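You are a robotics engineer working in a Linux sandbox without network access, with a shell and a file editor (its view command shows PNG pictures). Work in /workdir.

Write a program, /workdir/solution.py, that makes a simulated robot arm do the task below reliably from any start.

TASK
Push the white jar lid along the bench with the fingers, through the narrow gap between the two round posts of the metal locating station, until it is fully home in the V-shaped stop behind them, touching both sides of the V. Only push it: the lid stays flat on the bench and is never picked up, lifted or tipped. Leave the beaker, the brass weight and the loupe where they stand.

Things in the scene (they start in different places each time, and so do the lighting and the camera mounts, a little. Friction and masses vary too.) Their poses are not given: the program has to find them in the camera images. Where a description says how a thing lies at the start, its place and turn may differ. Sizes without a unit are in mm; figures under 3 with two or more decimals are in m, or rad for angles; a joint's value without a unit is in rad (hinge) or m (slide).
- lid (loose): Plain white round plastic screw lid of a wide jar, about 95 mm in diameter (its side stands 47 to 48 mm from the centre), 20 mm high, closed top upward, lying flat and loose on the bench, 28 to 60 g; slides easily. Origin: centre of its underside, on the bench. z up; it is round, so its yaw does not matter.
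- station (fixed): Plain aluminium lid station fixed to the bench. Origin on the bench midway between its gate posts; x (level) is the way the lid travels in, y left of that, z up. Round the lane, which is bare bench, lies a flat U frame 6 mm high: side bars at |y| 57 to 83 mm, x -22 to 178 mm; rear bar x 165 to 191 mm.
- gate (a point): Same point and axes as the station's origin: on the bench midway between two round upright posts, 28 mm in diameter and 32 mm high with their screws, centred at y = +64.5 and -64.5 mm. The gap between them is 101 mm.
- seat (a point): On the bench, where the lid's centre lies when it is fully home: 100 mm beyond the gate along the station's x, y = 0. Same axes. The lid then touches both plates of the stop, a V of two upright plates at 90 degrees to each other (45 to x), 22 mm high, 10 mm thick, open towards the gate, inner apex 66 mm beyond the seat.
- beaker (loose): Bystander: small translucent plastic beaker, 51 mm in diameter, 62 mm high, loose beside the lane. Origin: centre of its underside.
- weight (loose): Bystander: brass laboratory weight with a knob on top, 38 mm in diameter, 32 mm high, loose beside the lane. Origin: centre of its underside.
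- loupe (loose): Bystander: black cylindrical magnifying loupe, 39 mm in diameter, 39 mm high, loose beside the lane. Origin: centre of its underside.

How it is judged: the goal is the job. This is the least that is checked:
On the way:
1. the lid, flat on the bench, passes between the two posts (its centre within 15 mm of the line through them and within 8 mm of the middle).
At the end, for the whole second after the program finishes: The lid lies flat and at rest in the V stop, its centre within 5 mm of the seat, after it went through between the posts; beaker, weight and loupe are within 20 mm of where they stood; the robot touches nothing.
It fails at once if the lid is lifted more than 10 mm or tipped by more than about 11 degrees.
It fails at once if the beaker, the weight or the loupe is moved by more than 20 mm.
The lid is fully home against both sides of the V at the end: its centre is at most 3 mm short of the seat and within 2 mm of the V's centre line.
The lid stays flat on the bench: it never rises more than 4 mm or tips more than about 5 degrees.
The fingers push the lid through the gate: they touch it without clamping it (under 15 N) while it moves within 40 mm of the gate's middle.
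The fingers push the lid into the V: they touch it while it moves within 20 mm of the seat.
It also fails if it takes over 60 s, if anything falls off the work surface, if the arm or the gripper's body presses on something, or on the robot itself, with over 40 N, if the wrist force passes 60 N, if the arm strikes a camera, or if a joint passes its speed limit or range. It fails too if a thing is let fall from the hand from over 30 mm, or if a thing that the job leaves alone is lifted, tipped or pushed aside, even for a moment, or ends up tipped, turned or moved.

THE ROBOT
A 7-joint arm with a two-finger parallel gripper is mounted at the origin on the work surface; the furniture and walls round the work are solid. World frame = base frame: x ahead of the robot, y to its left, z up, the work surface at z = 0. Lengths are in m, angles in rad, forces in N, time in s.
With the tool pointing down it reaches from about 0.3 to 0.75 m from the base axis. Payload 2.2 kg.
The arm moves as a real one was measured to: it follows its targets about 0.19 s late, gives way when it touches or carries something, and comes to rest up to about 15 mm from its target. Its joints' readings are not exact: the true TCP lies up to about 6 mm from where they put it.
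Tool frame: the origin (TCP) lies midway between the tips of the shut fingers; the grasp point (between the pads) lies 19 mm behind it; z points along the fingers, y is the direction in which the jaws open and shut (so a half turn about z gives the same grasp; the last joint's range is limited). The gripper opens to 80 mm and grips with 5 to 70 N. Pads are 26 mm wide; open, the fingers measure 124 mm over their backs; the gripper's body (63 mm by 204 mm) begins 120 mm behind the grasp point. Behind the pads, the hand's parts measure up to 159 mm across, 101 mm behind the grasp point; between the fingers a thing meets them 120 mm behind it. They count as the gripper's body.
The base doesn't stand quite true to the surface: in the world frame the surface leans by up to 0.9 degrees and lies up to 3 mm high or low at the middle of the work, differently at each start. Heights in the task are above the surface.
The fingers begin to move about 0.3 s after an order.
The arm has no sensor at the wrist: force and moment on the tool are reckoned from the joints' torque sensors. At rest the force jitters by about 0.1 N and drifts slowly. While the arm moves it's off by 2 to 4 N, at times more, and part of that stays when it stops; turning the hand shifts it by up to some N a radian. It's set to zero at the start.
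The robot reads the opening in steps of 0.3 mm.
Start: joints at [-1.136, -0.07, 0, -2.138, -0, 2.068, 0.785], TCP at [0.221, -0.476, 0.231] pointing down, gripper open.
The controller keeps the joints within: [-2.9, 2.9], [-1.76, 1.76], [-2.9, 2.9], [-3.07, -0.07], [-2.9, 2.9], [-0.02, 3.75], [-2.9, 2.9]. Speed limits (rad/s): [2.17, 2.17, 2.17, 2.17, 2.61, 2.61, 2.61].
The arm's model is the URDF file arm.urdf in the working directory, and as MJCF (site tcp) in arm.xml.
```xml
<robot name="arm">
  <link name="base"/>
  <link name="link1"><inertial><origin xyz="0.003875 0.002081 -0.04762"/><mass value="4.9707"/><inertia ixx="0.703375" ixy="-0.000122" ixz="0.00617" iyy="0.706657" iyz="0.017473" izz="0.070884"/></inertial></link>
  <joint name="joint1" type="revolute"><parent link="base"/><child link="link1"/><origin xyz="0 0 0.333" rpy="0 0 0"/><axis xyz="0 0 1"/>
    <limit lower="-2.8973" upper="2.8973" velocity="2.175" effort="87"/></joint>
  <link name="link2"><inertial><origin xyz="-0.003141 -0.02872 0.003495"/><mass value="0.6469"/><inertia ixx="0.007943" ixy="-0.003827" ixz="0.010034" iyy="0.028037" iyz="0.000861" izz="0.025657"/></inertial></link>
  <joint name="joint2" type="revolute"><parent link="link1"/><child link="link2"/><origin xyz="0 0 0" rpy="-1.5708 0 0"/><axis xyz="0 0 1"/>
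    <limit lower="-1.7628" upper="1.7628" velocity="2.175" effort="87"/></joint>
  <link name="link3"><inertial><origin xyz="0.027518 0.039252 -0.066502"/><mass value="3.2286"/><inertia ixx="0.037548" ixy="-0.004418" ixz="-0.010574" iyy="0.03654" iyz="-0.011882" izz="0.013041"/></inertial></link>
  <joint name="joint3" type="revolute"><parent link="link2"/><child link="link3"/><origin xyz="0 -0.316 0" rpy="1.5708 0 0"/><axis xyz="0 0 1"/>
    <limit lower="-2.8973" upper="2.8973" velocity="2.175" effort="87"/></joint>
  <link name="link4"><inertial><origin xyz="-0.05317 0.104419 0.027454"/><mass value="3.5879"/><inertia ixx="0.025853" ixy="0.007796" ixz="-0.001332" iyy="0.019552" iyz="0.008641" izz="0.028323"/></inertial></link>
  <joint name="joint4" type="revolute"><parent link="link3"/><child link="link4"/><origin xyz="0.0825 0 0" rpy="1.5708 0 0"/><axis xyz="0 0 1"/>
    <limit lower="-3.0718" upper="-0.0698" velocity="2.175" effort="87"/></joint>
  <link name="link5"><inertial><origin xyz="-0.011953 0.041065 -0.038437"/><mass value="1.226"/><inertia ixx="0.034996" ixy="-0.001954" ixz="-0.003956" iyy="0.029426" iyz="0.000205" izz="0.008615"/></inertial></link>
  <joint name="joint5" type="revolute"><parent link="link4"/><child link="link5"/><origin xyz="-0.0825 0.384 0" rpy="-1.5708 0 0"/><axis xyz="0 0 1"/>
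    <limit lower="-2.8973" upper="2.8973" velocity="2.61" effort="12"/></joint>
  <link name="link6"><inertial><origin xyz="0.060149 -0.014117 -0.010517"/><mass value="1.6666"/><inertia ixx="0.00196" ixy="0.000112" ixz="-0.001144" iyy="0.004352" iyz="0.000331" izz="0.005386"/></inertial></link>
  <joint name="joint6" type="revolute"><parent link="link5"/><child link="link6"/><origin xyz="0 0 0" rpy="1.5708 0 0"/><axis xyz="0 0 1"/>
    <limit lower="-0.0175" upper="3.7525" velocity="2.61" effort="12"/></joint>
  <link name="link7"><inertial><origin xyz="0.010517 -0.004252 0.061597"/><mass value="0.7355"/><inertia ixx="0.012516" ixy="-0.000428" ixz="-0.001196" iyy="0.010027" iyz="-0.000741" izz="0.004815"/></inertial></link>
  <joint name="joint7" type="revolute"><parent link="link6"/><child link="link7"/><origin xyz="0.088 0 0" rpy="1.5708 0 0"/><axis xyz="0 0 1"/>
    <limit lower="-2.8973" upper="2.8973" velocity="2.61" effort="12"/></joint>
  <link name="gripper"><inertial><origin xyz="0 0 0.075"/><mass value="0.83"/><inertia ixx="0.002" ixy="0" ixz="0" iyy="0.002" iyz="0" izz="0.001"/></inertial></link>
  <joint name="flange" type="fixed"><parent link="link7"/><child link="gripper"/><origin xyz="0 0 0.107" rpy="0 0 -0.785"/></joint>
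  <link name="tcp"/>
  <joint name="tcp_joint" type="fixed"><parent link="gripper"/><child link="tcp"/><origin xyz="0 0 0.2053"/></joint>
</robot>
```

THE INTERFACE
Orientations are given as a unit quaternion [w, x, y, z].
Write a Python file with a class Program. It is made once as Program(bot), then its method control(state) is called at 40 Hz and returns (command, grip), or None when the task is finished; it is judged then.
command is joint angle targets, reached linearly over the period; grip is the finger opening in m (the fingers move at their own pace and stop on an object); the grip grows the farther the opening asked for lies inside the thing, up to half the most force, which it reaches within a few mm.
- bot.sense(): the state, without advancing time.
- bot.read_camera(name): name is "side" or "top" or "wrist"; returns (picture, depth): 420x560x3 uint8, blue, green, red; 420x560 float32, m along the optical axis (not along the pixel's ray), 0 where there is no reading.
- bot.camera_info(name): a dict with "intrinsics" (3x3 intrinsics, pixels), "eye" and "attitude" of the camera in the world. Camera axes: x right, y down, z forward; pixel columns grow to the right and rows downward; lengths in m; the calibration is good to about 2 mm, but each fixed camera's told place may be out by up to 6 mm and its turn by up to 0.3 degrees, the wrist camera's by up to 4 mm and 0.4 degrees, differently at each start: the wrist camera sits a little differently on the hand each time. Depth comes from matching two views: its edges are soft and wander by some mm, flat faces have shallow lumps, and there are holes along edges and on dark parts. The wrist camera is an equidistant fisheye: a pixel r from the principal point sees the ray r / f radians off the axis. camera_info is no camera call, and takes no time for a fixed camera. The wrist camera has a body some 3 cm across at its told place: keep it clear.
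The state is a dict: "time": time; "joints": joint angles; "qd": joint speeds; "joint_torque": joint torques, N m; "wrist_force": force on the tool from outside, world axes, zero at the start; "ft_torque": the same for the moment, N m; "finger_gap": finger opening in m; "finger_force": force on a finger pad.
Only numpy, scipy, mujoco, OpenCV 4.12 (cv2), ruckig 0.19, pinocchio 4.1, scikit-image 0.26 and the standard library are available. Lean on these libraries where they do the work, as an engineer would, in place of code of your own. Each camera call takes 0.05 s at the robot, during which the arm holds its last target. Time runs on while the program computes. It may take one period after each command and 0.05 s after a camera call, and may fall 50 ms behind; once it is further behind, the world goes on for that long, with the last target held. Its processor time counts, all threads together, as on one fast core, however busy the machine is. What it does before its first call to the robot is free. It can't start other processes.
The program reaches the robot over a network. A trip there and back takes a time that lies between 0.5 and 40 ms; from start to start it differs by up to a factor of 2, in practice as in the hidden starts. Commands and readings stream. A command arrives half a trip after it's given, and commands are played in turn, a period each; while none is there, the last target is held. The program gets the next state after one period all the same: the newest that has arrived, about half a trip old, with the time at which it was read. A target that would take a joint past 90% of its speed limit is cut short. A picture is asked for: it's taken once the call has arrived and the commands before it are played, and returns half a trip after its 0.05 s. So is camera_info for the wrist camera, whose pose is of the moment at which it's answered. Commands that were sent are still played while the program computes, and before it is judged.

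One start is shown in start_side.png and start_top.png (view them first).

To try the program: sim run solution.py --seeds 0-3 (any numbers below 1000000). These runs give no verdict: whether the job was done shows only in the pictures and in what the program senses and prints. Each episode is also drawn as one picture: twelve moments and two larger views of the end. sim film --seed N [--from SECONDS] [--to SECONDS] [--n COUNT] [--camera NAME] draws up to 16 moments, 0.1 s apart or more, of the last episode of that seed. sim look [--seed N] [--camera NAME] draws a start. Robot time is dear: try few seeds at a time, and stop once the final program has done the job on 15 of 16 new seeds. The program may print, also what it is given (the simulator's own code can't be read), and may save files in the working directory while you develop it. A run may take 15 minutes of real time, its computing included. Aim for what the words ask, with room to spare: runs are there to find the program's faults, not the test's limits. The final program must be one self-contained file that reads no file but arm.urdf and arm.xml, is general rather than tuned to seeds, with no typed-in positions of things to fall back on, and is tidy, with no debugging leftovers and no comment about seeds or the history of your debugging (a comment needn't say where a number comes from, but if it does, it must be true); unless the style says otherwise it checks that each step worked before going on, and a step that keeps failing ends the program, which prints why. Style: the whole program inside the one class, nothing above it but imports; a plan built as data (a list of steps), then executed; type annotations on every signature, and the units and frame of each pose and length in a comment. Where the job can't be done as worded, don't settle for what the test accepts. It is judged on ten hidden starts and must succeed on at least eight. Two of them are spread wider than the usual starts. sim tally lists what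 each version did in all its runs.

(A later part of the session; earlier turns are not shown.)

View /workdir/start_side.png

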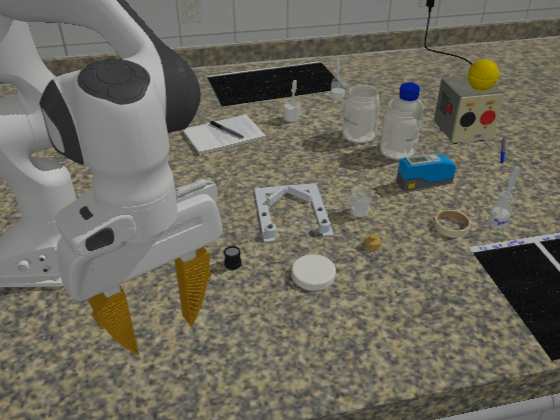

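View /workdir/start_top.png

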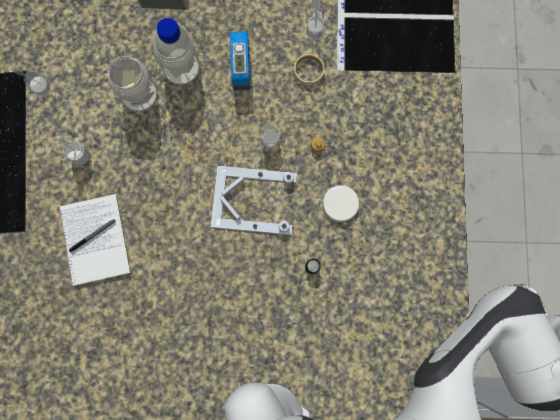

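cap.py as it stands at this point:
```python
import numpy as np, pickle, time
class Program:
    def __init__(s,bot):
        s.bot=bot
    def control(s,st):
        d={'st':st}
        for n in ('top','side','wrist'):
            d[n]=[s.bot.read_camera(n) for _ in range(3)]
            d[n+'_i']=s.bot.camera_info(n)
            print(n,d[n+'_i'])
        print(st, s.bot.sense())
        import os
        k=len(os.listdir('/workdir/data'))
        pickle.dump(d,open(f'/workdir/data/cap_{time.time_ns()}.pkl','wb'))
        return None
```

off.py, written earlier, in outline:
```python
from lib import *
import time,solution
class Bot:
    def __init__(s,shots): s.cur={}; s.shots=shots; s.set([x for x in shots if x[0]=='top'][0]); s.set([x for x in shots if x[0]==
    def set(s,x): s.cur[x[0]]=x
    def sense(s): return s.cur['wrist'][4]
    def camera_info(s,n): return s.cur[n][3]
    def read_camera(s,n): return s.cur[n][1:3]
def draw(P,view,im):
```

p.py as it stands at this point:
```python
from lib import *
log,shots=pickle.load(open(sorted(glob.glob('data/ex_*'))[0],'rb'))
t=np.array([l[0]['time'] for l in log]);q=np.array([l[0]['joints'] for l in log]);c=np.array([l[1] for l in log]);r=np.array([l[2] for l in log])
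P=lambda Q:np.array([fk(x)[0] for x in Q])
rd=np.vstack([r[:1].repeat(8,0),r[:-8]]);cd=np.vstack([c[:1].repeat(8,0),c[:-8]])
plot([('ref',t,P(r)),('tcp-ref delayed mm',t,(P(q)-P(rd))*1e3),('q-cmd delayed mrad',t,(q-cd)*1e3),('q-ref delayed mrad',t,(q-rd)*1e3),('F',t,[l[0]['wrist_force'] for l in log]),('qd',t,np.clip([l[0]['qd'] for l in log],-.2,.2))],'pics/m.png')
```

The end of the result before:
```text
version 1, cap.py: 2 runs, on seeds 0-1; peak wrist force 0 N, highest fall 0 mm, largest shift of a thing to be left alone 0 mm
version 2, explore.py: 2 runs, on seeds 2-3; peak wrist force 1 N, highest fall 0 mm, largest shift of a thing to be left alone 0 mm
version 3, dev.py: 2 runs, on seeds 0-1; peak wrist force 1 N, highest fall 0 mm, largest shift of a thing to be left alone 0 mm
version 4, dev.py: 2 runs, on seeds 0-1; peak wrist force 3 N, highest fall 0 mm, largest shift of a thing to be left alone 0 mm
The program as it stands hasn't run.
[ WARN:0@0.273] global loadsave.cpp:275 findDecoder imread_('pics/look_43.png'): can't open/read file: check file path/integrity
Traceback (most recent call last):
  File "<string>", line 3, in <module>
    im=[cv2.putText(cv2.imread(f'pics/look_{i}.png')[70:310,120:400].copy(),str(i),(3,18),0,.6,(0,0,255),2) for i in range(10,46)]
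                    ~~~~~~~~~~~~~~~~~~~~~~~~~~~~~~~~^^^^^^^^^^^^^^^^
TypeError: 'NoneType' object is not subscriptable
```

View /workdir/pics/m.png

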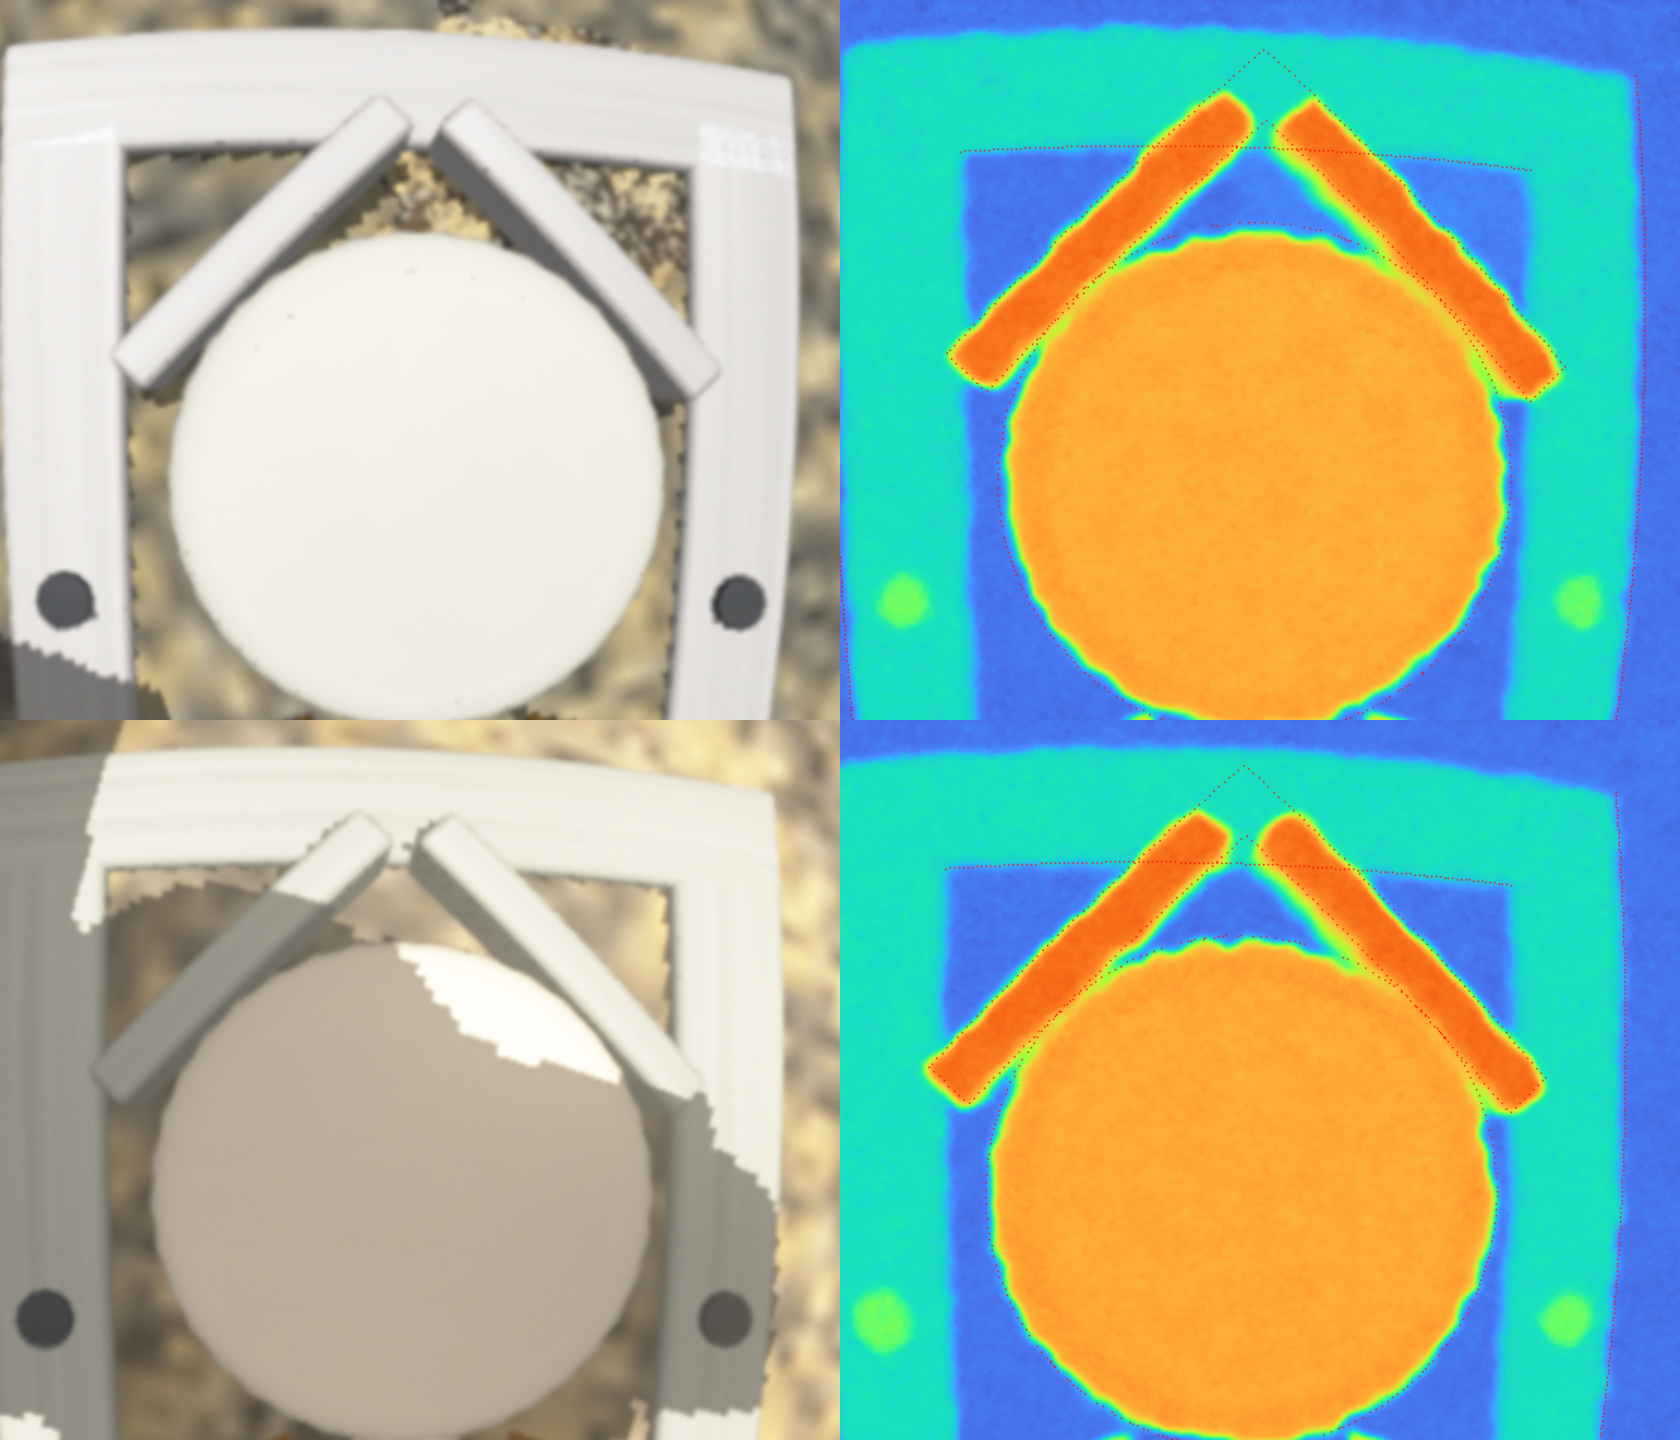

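```bash
cd /workdir; ls pics | grep look | sort -V | tail -2; python -c "
import cv2,numpy as np
im=[cv2.putText(cv2.imread(f'pics/look_{i-3}.png')[70:310,120:400].copy(),str(i),(3,18),0,.6,(0,0,255),2) for i in range(10,46)]
cv2.imwrite('pics/m.png',np.vstack([np.hstack(im[k:k+6]) for k in range(0,36,6)]))"
```

View /workdir/pics/m.png

```text
look_41.png
look_42.png
```

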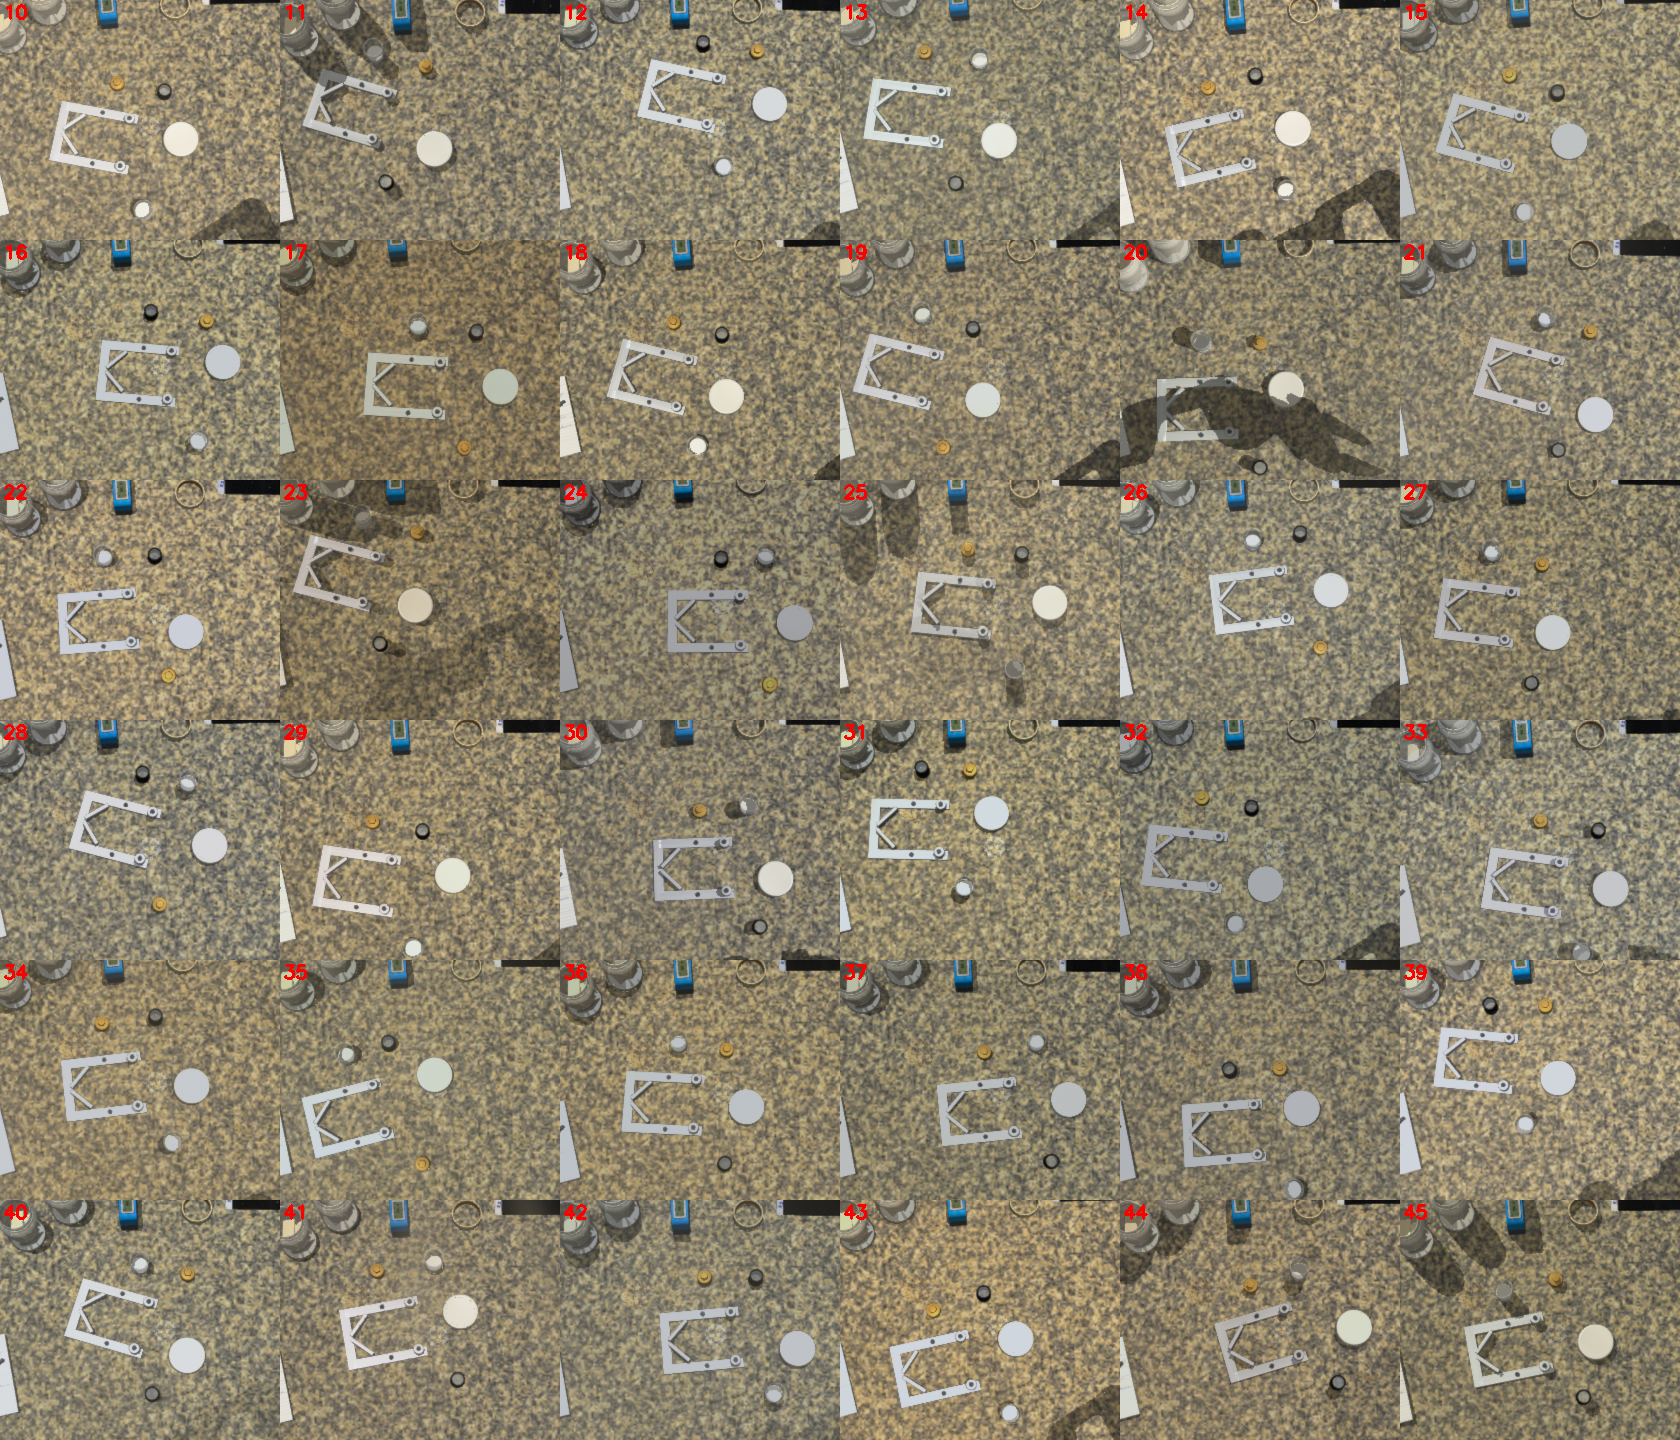

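```bash
cd /workdir; sed -i '/print/d' cap.py; sim run cap.py --seeds 20,24,11,23 | grep -c ran; cat > off3.py <<'E'
from off import *
log,shots=pickle.load(open(sorted(glob.glob('data/ex_*'))[0],'rb'))
class Q(solution.Program):
    def match(s,*a):
        r=super().match(*a);s.sc.append(r[0])
        if len(s.sc)==1: s.plan=a[0]
        return r
    def require(s,c,r):
        if not c: print('FAIL',r)
ims=[]
for f in sorted(glob.glob('data/cap_*')):
    d=pickle.load(open(f,'rb'));b=Bot(shots);b.cur['top']=('top',*d['top'][0],d['top_i']);P=Q(b);P.sc=[]
    t=time.process_time();P.locate_roughly();sc=np.array(P.sc[1:]);k=sc.argmax();far=np.abs((np.arange(120)-k+60)%120-60)>5
    print(P.lid*1e3,P.station*1e3,P.to_local(P.station,P.lid)*1e3,'lid %.2f st %.2f next %.2f  t %.2f'%(P.sc[0],sc.max(),sc[far].max(),time.process_time()-t))
    ims.append(np.vstack([cv2.resize(cv2.normalize(np.clip(x,*np.percentile(x,[.5,99.5])),None,0,255,cv2.NORM_MINMAX).astype('u1'),None,fx=2,fy=2) for x in np.moveaxis(P.plan[110:290,120:260],2,0)]))
cv2.imwrite('pics/m.png',np.hstack(ims))
E
OMP_NUM_THREADS=1 python off3.py
```

View /workdir/pics/m.png

```text
4
[ 545. -108.] [ 494.9   42.1 1832.6] [-158.    -9.5] lid 0.90 st 0.76 next 0.40  t 0.96
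[518. -36.] [ 594.3   76.6 1256.6] [-130.7   37.8] lid 0.92 st 0.79 next 0.36  t 0.96
[497. -42.] [ 455.2  108.8 1623.2] [-152.8  -33.8] lid 0.86 st 0.69 next 0.35  t 0.99
[515.  15.] [ 601.6  159.1 1309. ] [-161.6   46.4] lid 0.91 st 0.71 next 0.36  t 0.98
[560.  39.] [ 622.1  166.  1309. ] [-138.8   27.1] lid 0.92 st 0.75 next 0.31  t 0.97
[ 506. -183.] [ 509.   -39.  1570.8] [-144.    3.] lid 0.91 st 0.75 next 0.35  t 0.94
```

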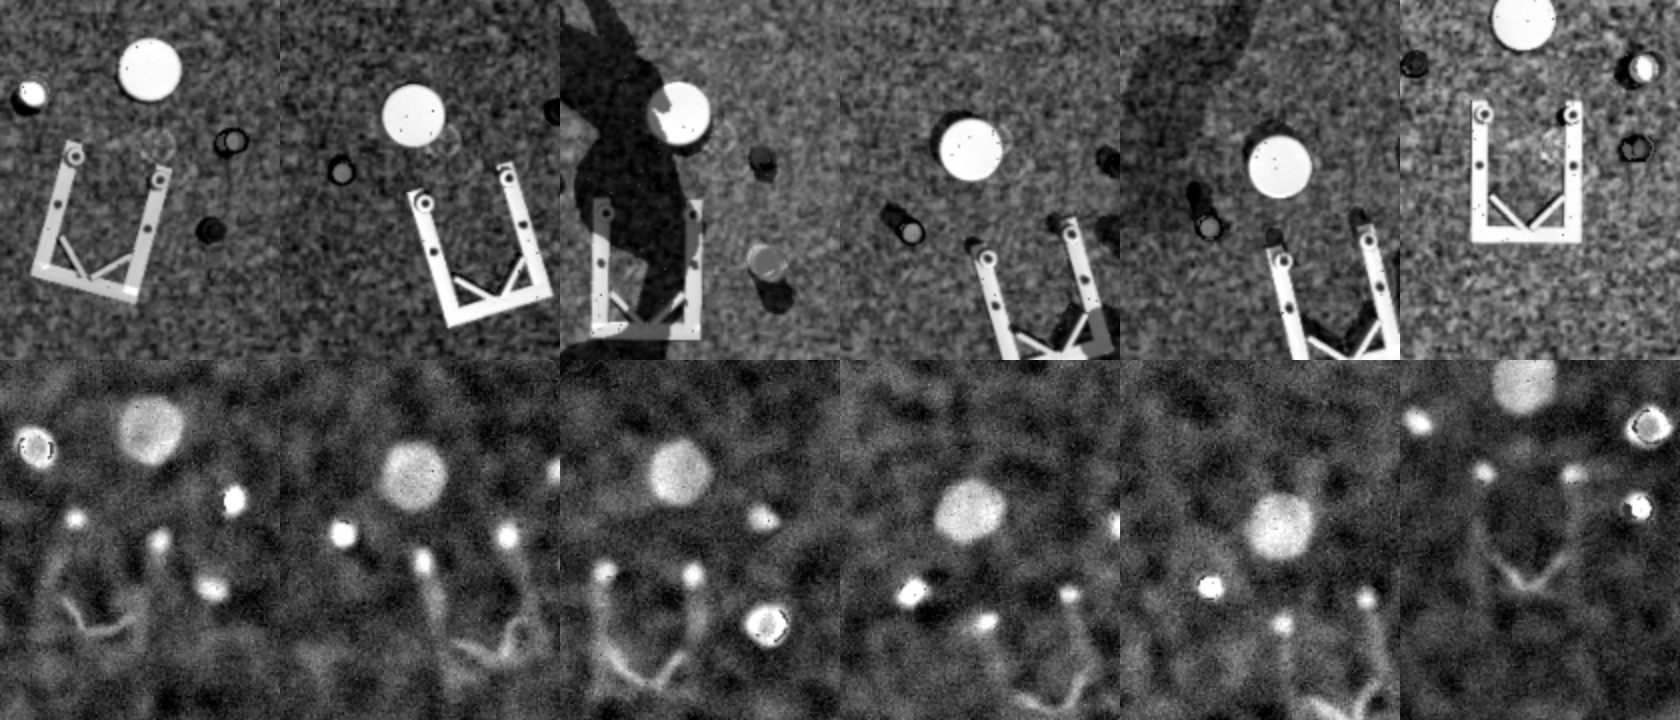

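```bash
cd /workdir; sed -i 's/best > 0.35/best > 0.45/' solution.py; cat solution.py devtail.py > dev.py; sim run dev.py --seeds 20,31,35,11
```

```text
seed 20: ran (36.56 s, 0.97 s of it while the program computed)
  peaks (forces smoothed over 0.04 s; joint_speed as a share of its limit): {'wrist_N': 4.22, 'joint_speed': 0.32}
  printed:
    0.0 find the lid and the station lid [-150.  -48.] inhand [nan nan] st [ 449.   108.  1570.8] h 221.8 
    4.5 survey the way to the gate lid [-149.   -43.7] inhand [57.6 -6. ] st [ 456.9  110.  1591.7] h 196.8 room 0.074
    9.7 lower the fingers behind the lid lid [-147.2  -43.6] inhand [71.5  0.2] st [ 456.9  110.  1591.7] h 9.1 
    16.1 line the lid up lid [-58.1   1.6] inhand [53.   0.1] st [ 458.   113.7 1598.5] h 7.3 
    19.2 push up to the gate lid [-29.7  -1.1] inhand [52.4 -1. ] st [ 458.   114.2 1597. ] h 9.8 
    23.6 push through the gate lid [28.5  1.3] inhand [52.4 -0.9] st [ 458.9  115.1 1597.7] h 8.5 
    26.8 push up to the V lid [80.8  0.6] inhand [52.4 -0.9] st [ 459.4  115.7 1596.6] h 8.7 
    31.5 push the lid home lid [100.2   0.4] inhand [57.9 -0.4] st [ 459.6  115.5 1597.4] h 8.0 
    35.2 withdraw lid [99.7  0.4] inhand [75.8 -3.3] st [ 460.6  114.9 1596.1] h 85.0 
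    The lid is home: measured 0.3 mm short of the seat, 0.4 mm aside.
seed 31: ran (36.13 s, 0.78 s of it while the program computed)
  peaks (forces smoothed over 0.04 s; joint_speed as a share of its limit): {'wrist_N': 3.94, 'joint_speed': 0.26}
  printed:
    0.0 find the lid and the station lid [-135.  -45.] inhand [nan nan] st [ 614.   147.  1570.8] h 238.4 
    5.0 survey the way to the gate lid [-135.5  -46.5] inhand [49.7  2.4] st [ 614.6  144.1 1555.4] h 194.4 room 0.065
    10.1 lower the fingers behind the lid lid [-132.6  -42.8] inhand [71.4  1.3] st [ 614.6  144.1 1555.4] h 10.7 
    16.4 line the lid up lid [-54.8  -2.4] inhand [55.  -1.3] st [ 613.2  146.5 1560.8] h 7.8 
    19.3 push up to the gate lid [-30.   -0.6] inhand [54.4 -2.2] st [ 613.4  146.9 1560.2] h 9.4 
    23.6 push through the gate lid [28.3 -0.5] inhand [54.2 -2.8] st [ 613.6  147.4 1561.3] h 9.0 
    26.8 push up to the V lid [81.  -0.1] inhand [54.3 -2.9] st [ 613.6  147.8 1559.7] h 9.1 
    31.0 push the lid home lid [99.1  0.2] inhand [60.1 -2.5] st [ 613.7  147.5 1560.8] h 8.4 
    34.7 withdraw lid [98.6  0.4] inhand [78.4 -5.7] st [ 615.4  147.3 1561.4] h 85.3 
    The lid is home: measured 1.4 mm short of the seat, 0.4 mm aside.
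seed 35: ran (37.43 s, 1.01 s of it while the program computed)
  peaks (forces smoothed over 0.04 s; joint_speed as a share of its limit): {'wrist_N': 3.96, 'joint_speed': 0.3}
  printed:
    0.0 find the lid and the station lid [-165.3  -52.4] inhand [nan nan] st [ 499.6  152.1 1832.6] h 225.9 
    4.9 survey the way to the gate lid [-164.1  -48.6] inhand [46.3 -6.1] st [ 509.3  144.  1856.9] h 234.8 room 0.080
    10.4 lower the fingers behind the lid lid [-162.7  -49.7] inhand [70.7 -0.5] st [ 509.3  144.  1856.9] h 9.2 
    17.3 line the lid up lid [-60.3   1.9] inhand [51.   0.5] st [ 509.5  148.1 1856.7] h 7.6 
    20.5 push up to the gate lid [-29.2  -0.1] inhand [50.8  0.2] st [ 509.8  148.4 1854.8] h 8.9 
    24.8 push through the gate lid [28.5  0.7] inhand [50.8  0.1] st [ 510.4  149.3 1853.7] h 8.7 
    28.0 push up to the V lid [80.9  1.4] inhand [51.   0.5] st [ 511.2  150.1 1854. ] h 9.2 
    32.3 push the lid home lid [99.1  0. ] inhand [56.9 -0.2] st [ 511.2  150.  1854.2] h 8.3 
    36.0 withdraw lid [98.6  0.1] inhand [74.1 -1.7] st [ 512.4  149.6 1855.8] h 84.5 
    The lid is home: measured 1.4 mm short of the seat, 0.1 mm aside.
seed 11: ran (37.27 s, 0.92 s of it while the program computed)
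  peaks (forces smoothed over 0.04 s; joint_speed as a share of its limit): {'wrist_N': 4.13, 'joint_speed': 0.24}
  printed:
    0.0 find the lid and the station lid [-161.6   46.4] inhand [nan nan] st [ 601.6  159.1 1309. ] h 232.1 
    4.6 survey the way to the gate lid [-162.4   43.5] inhand [ 49.1 -13.1] st [ 613.7  152.6 1305.9] h 218.1 room 0.084
    9.8 lower the fingers behind the lid lid [-161.1   48.8] inhand [70.1  2.1] st [ 613.7  152.6 1305.9] h 9.5 
    16.7 line the lid up lid [-59.4  -5.4] inhand [49.1 -3.3] st [ 612.5  154.3 1300.6] h 9.4 
    19.9 push up to the gate lid [-29.2   0.9] inhand [49.2 -2.7] st [ 613.1  154.6 1300.6] h 8.9 
    24.2 push through the gate lid [29.  -0.1] inhand [49.3 -2.8] st [ 613.5  154.8 1299.1] h 9.1 
    27.4 push up to the V lid [81.5 -0.2] inhand [49.5 -2.8] st [ 613.8  154.8 1298.7] h 9.2 
    32.1 push the lid home lid [100.    0.7] inhand [55.2 -3. ] st [ 614.1  154.8 1300.4] h 8.6 
    35.9 withdraw lid [99.8  0.8] inhand [74.5 -5.4] st [ 615.4  154.5 1297.8] h 85.0 
    The lid is home: measured 0.2 mm short of the seat, 0.8 mm aside.
seed 11 drawn, picture: /workdir/pics/film_16_11.png
seed 20 drawn, picture: /workdir/pics/film_16_20.png
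seed 31 drawn, picture: /workdir/pics/film_16_31.png
seed 35 drawn, picture: /workdir/pics/film_16_35.png
4 run
```

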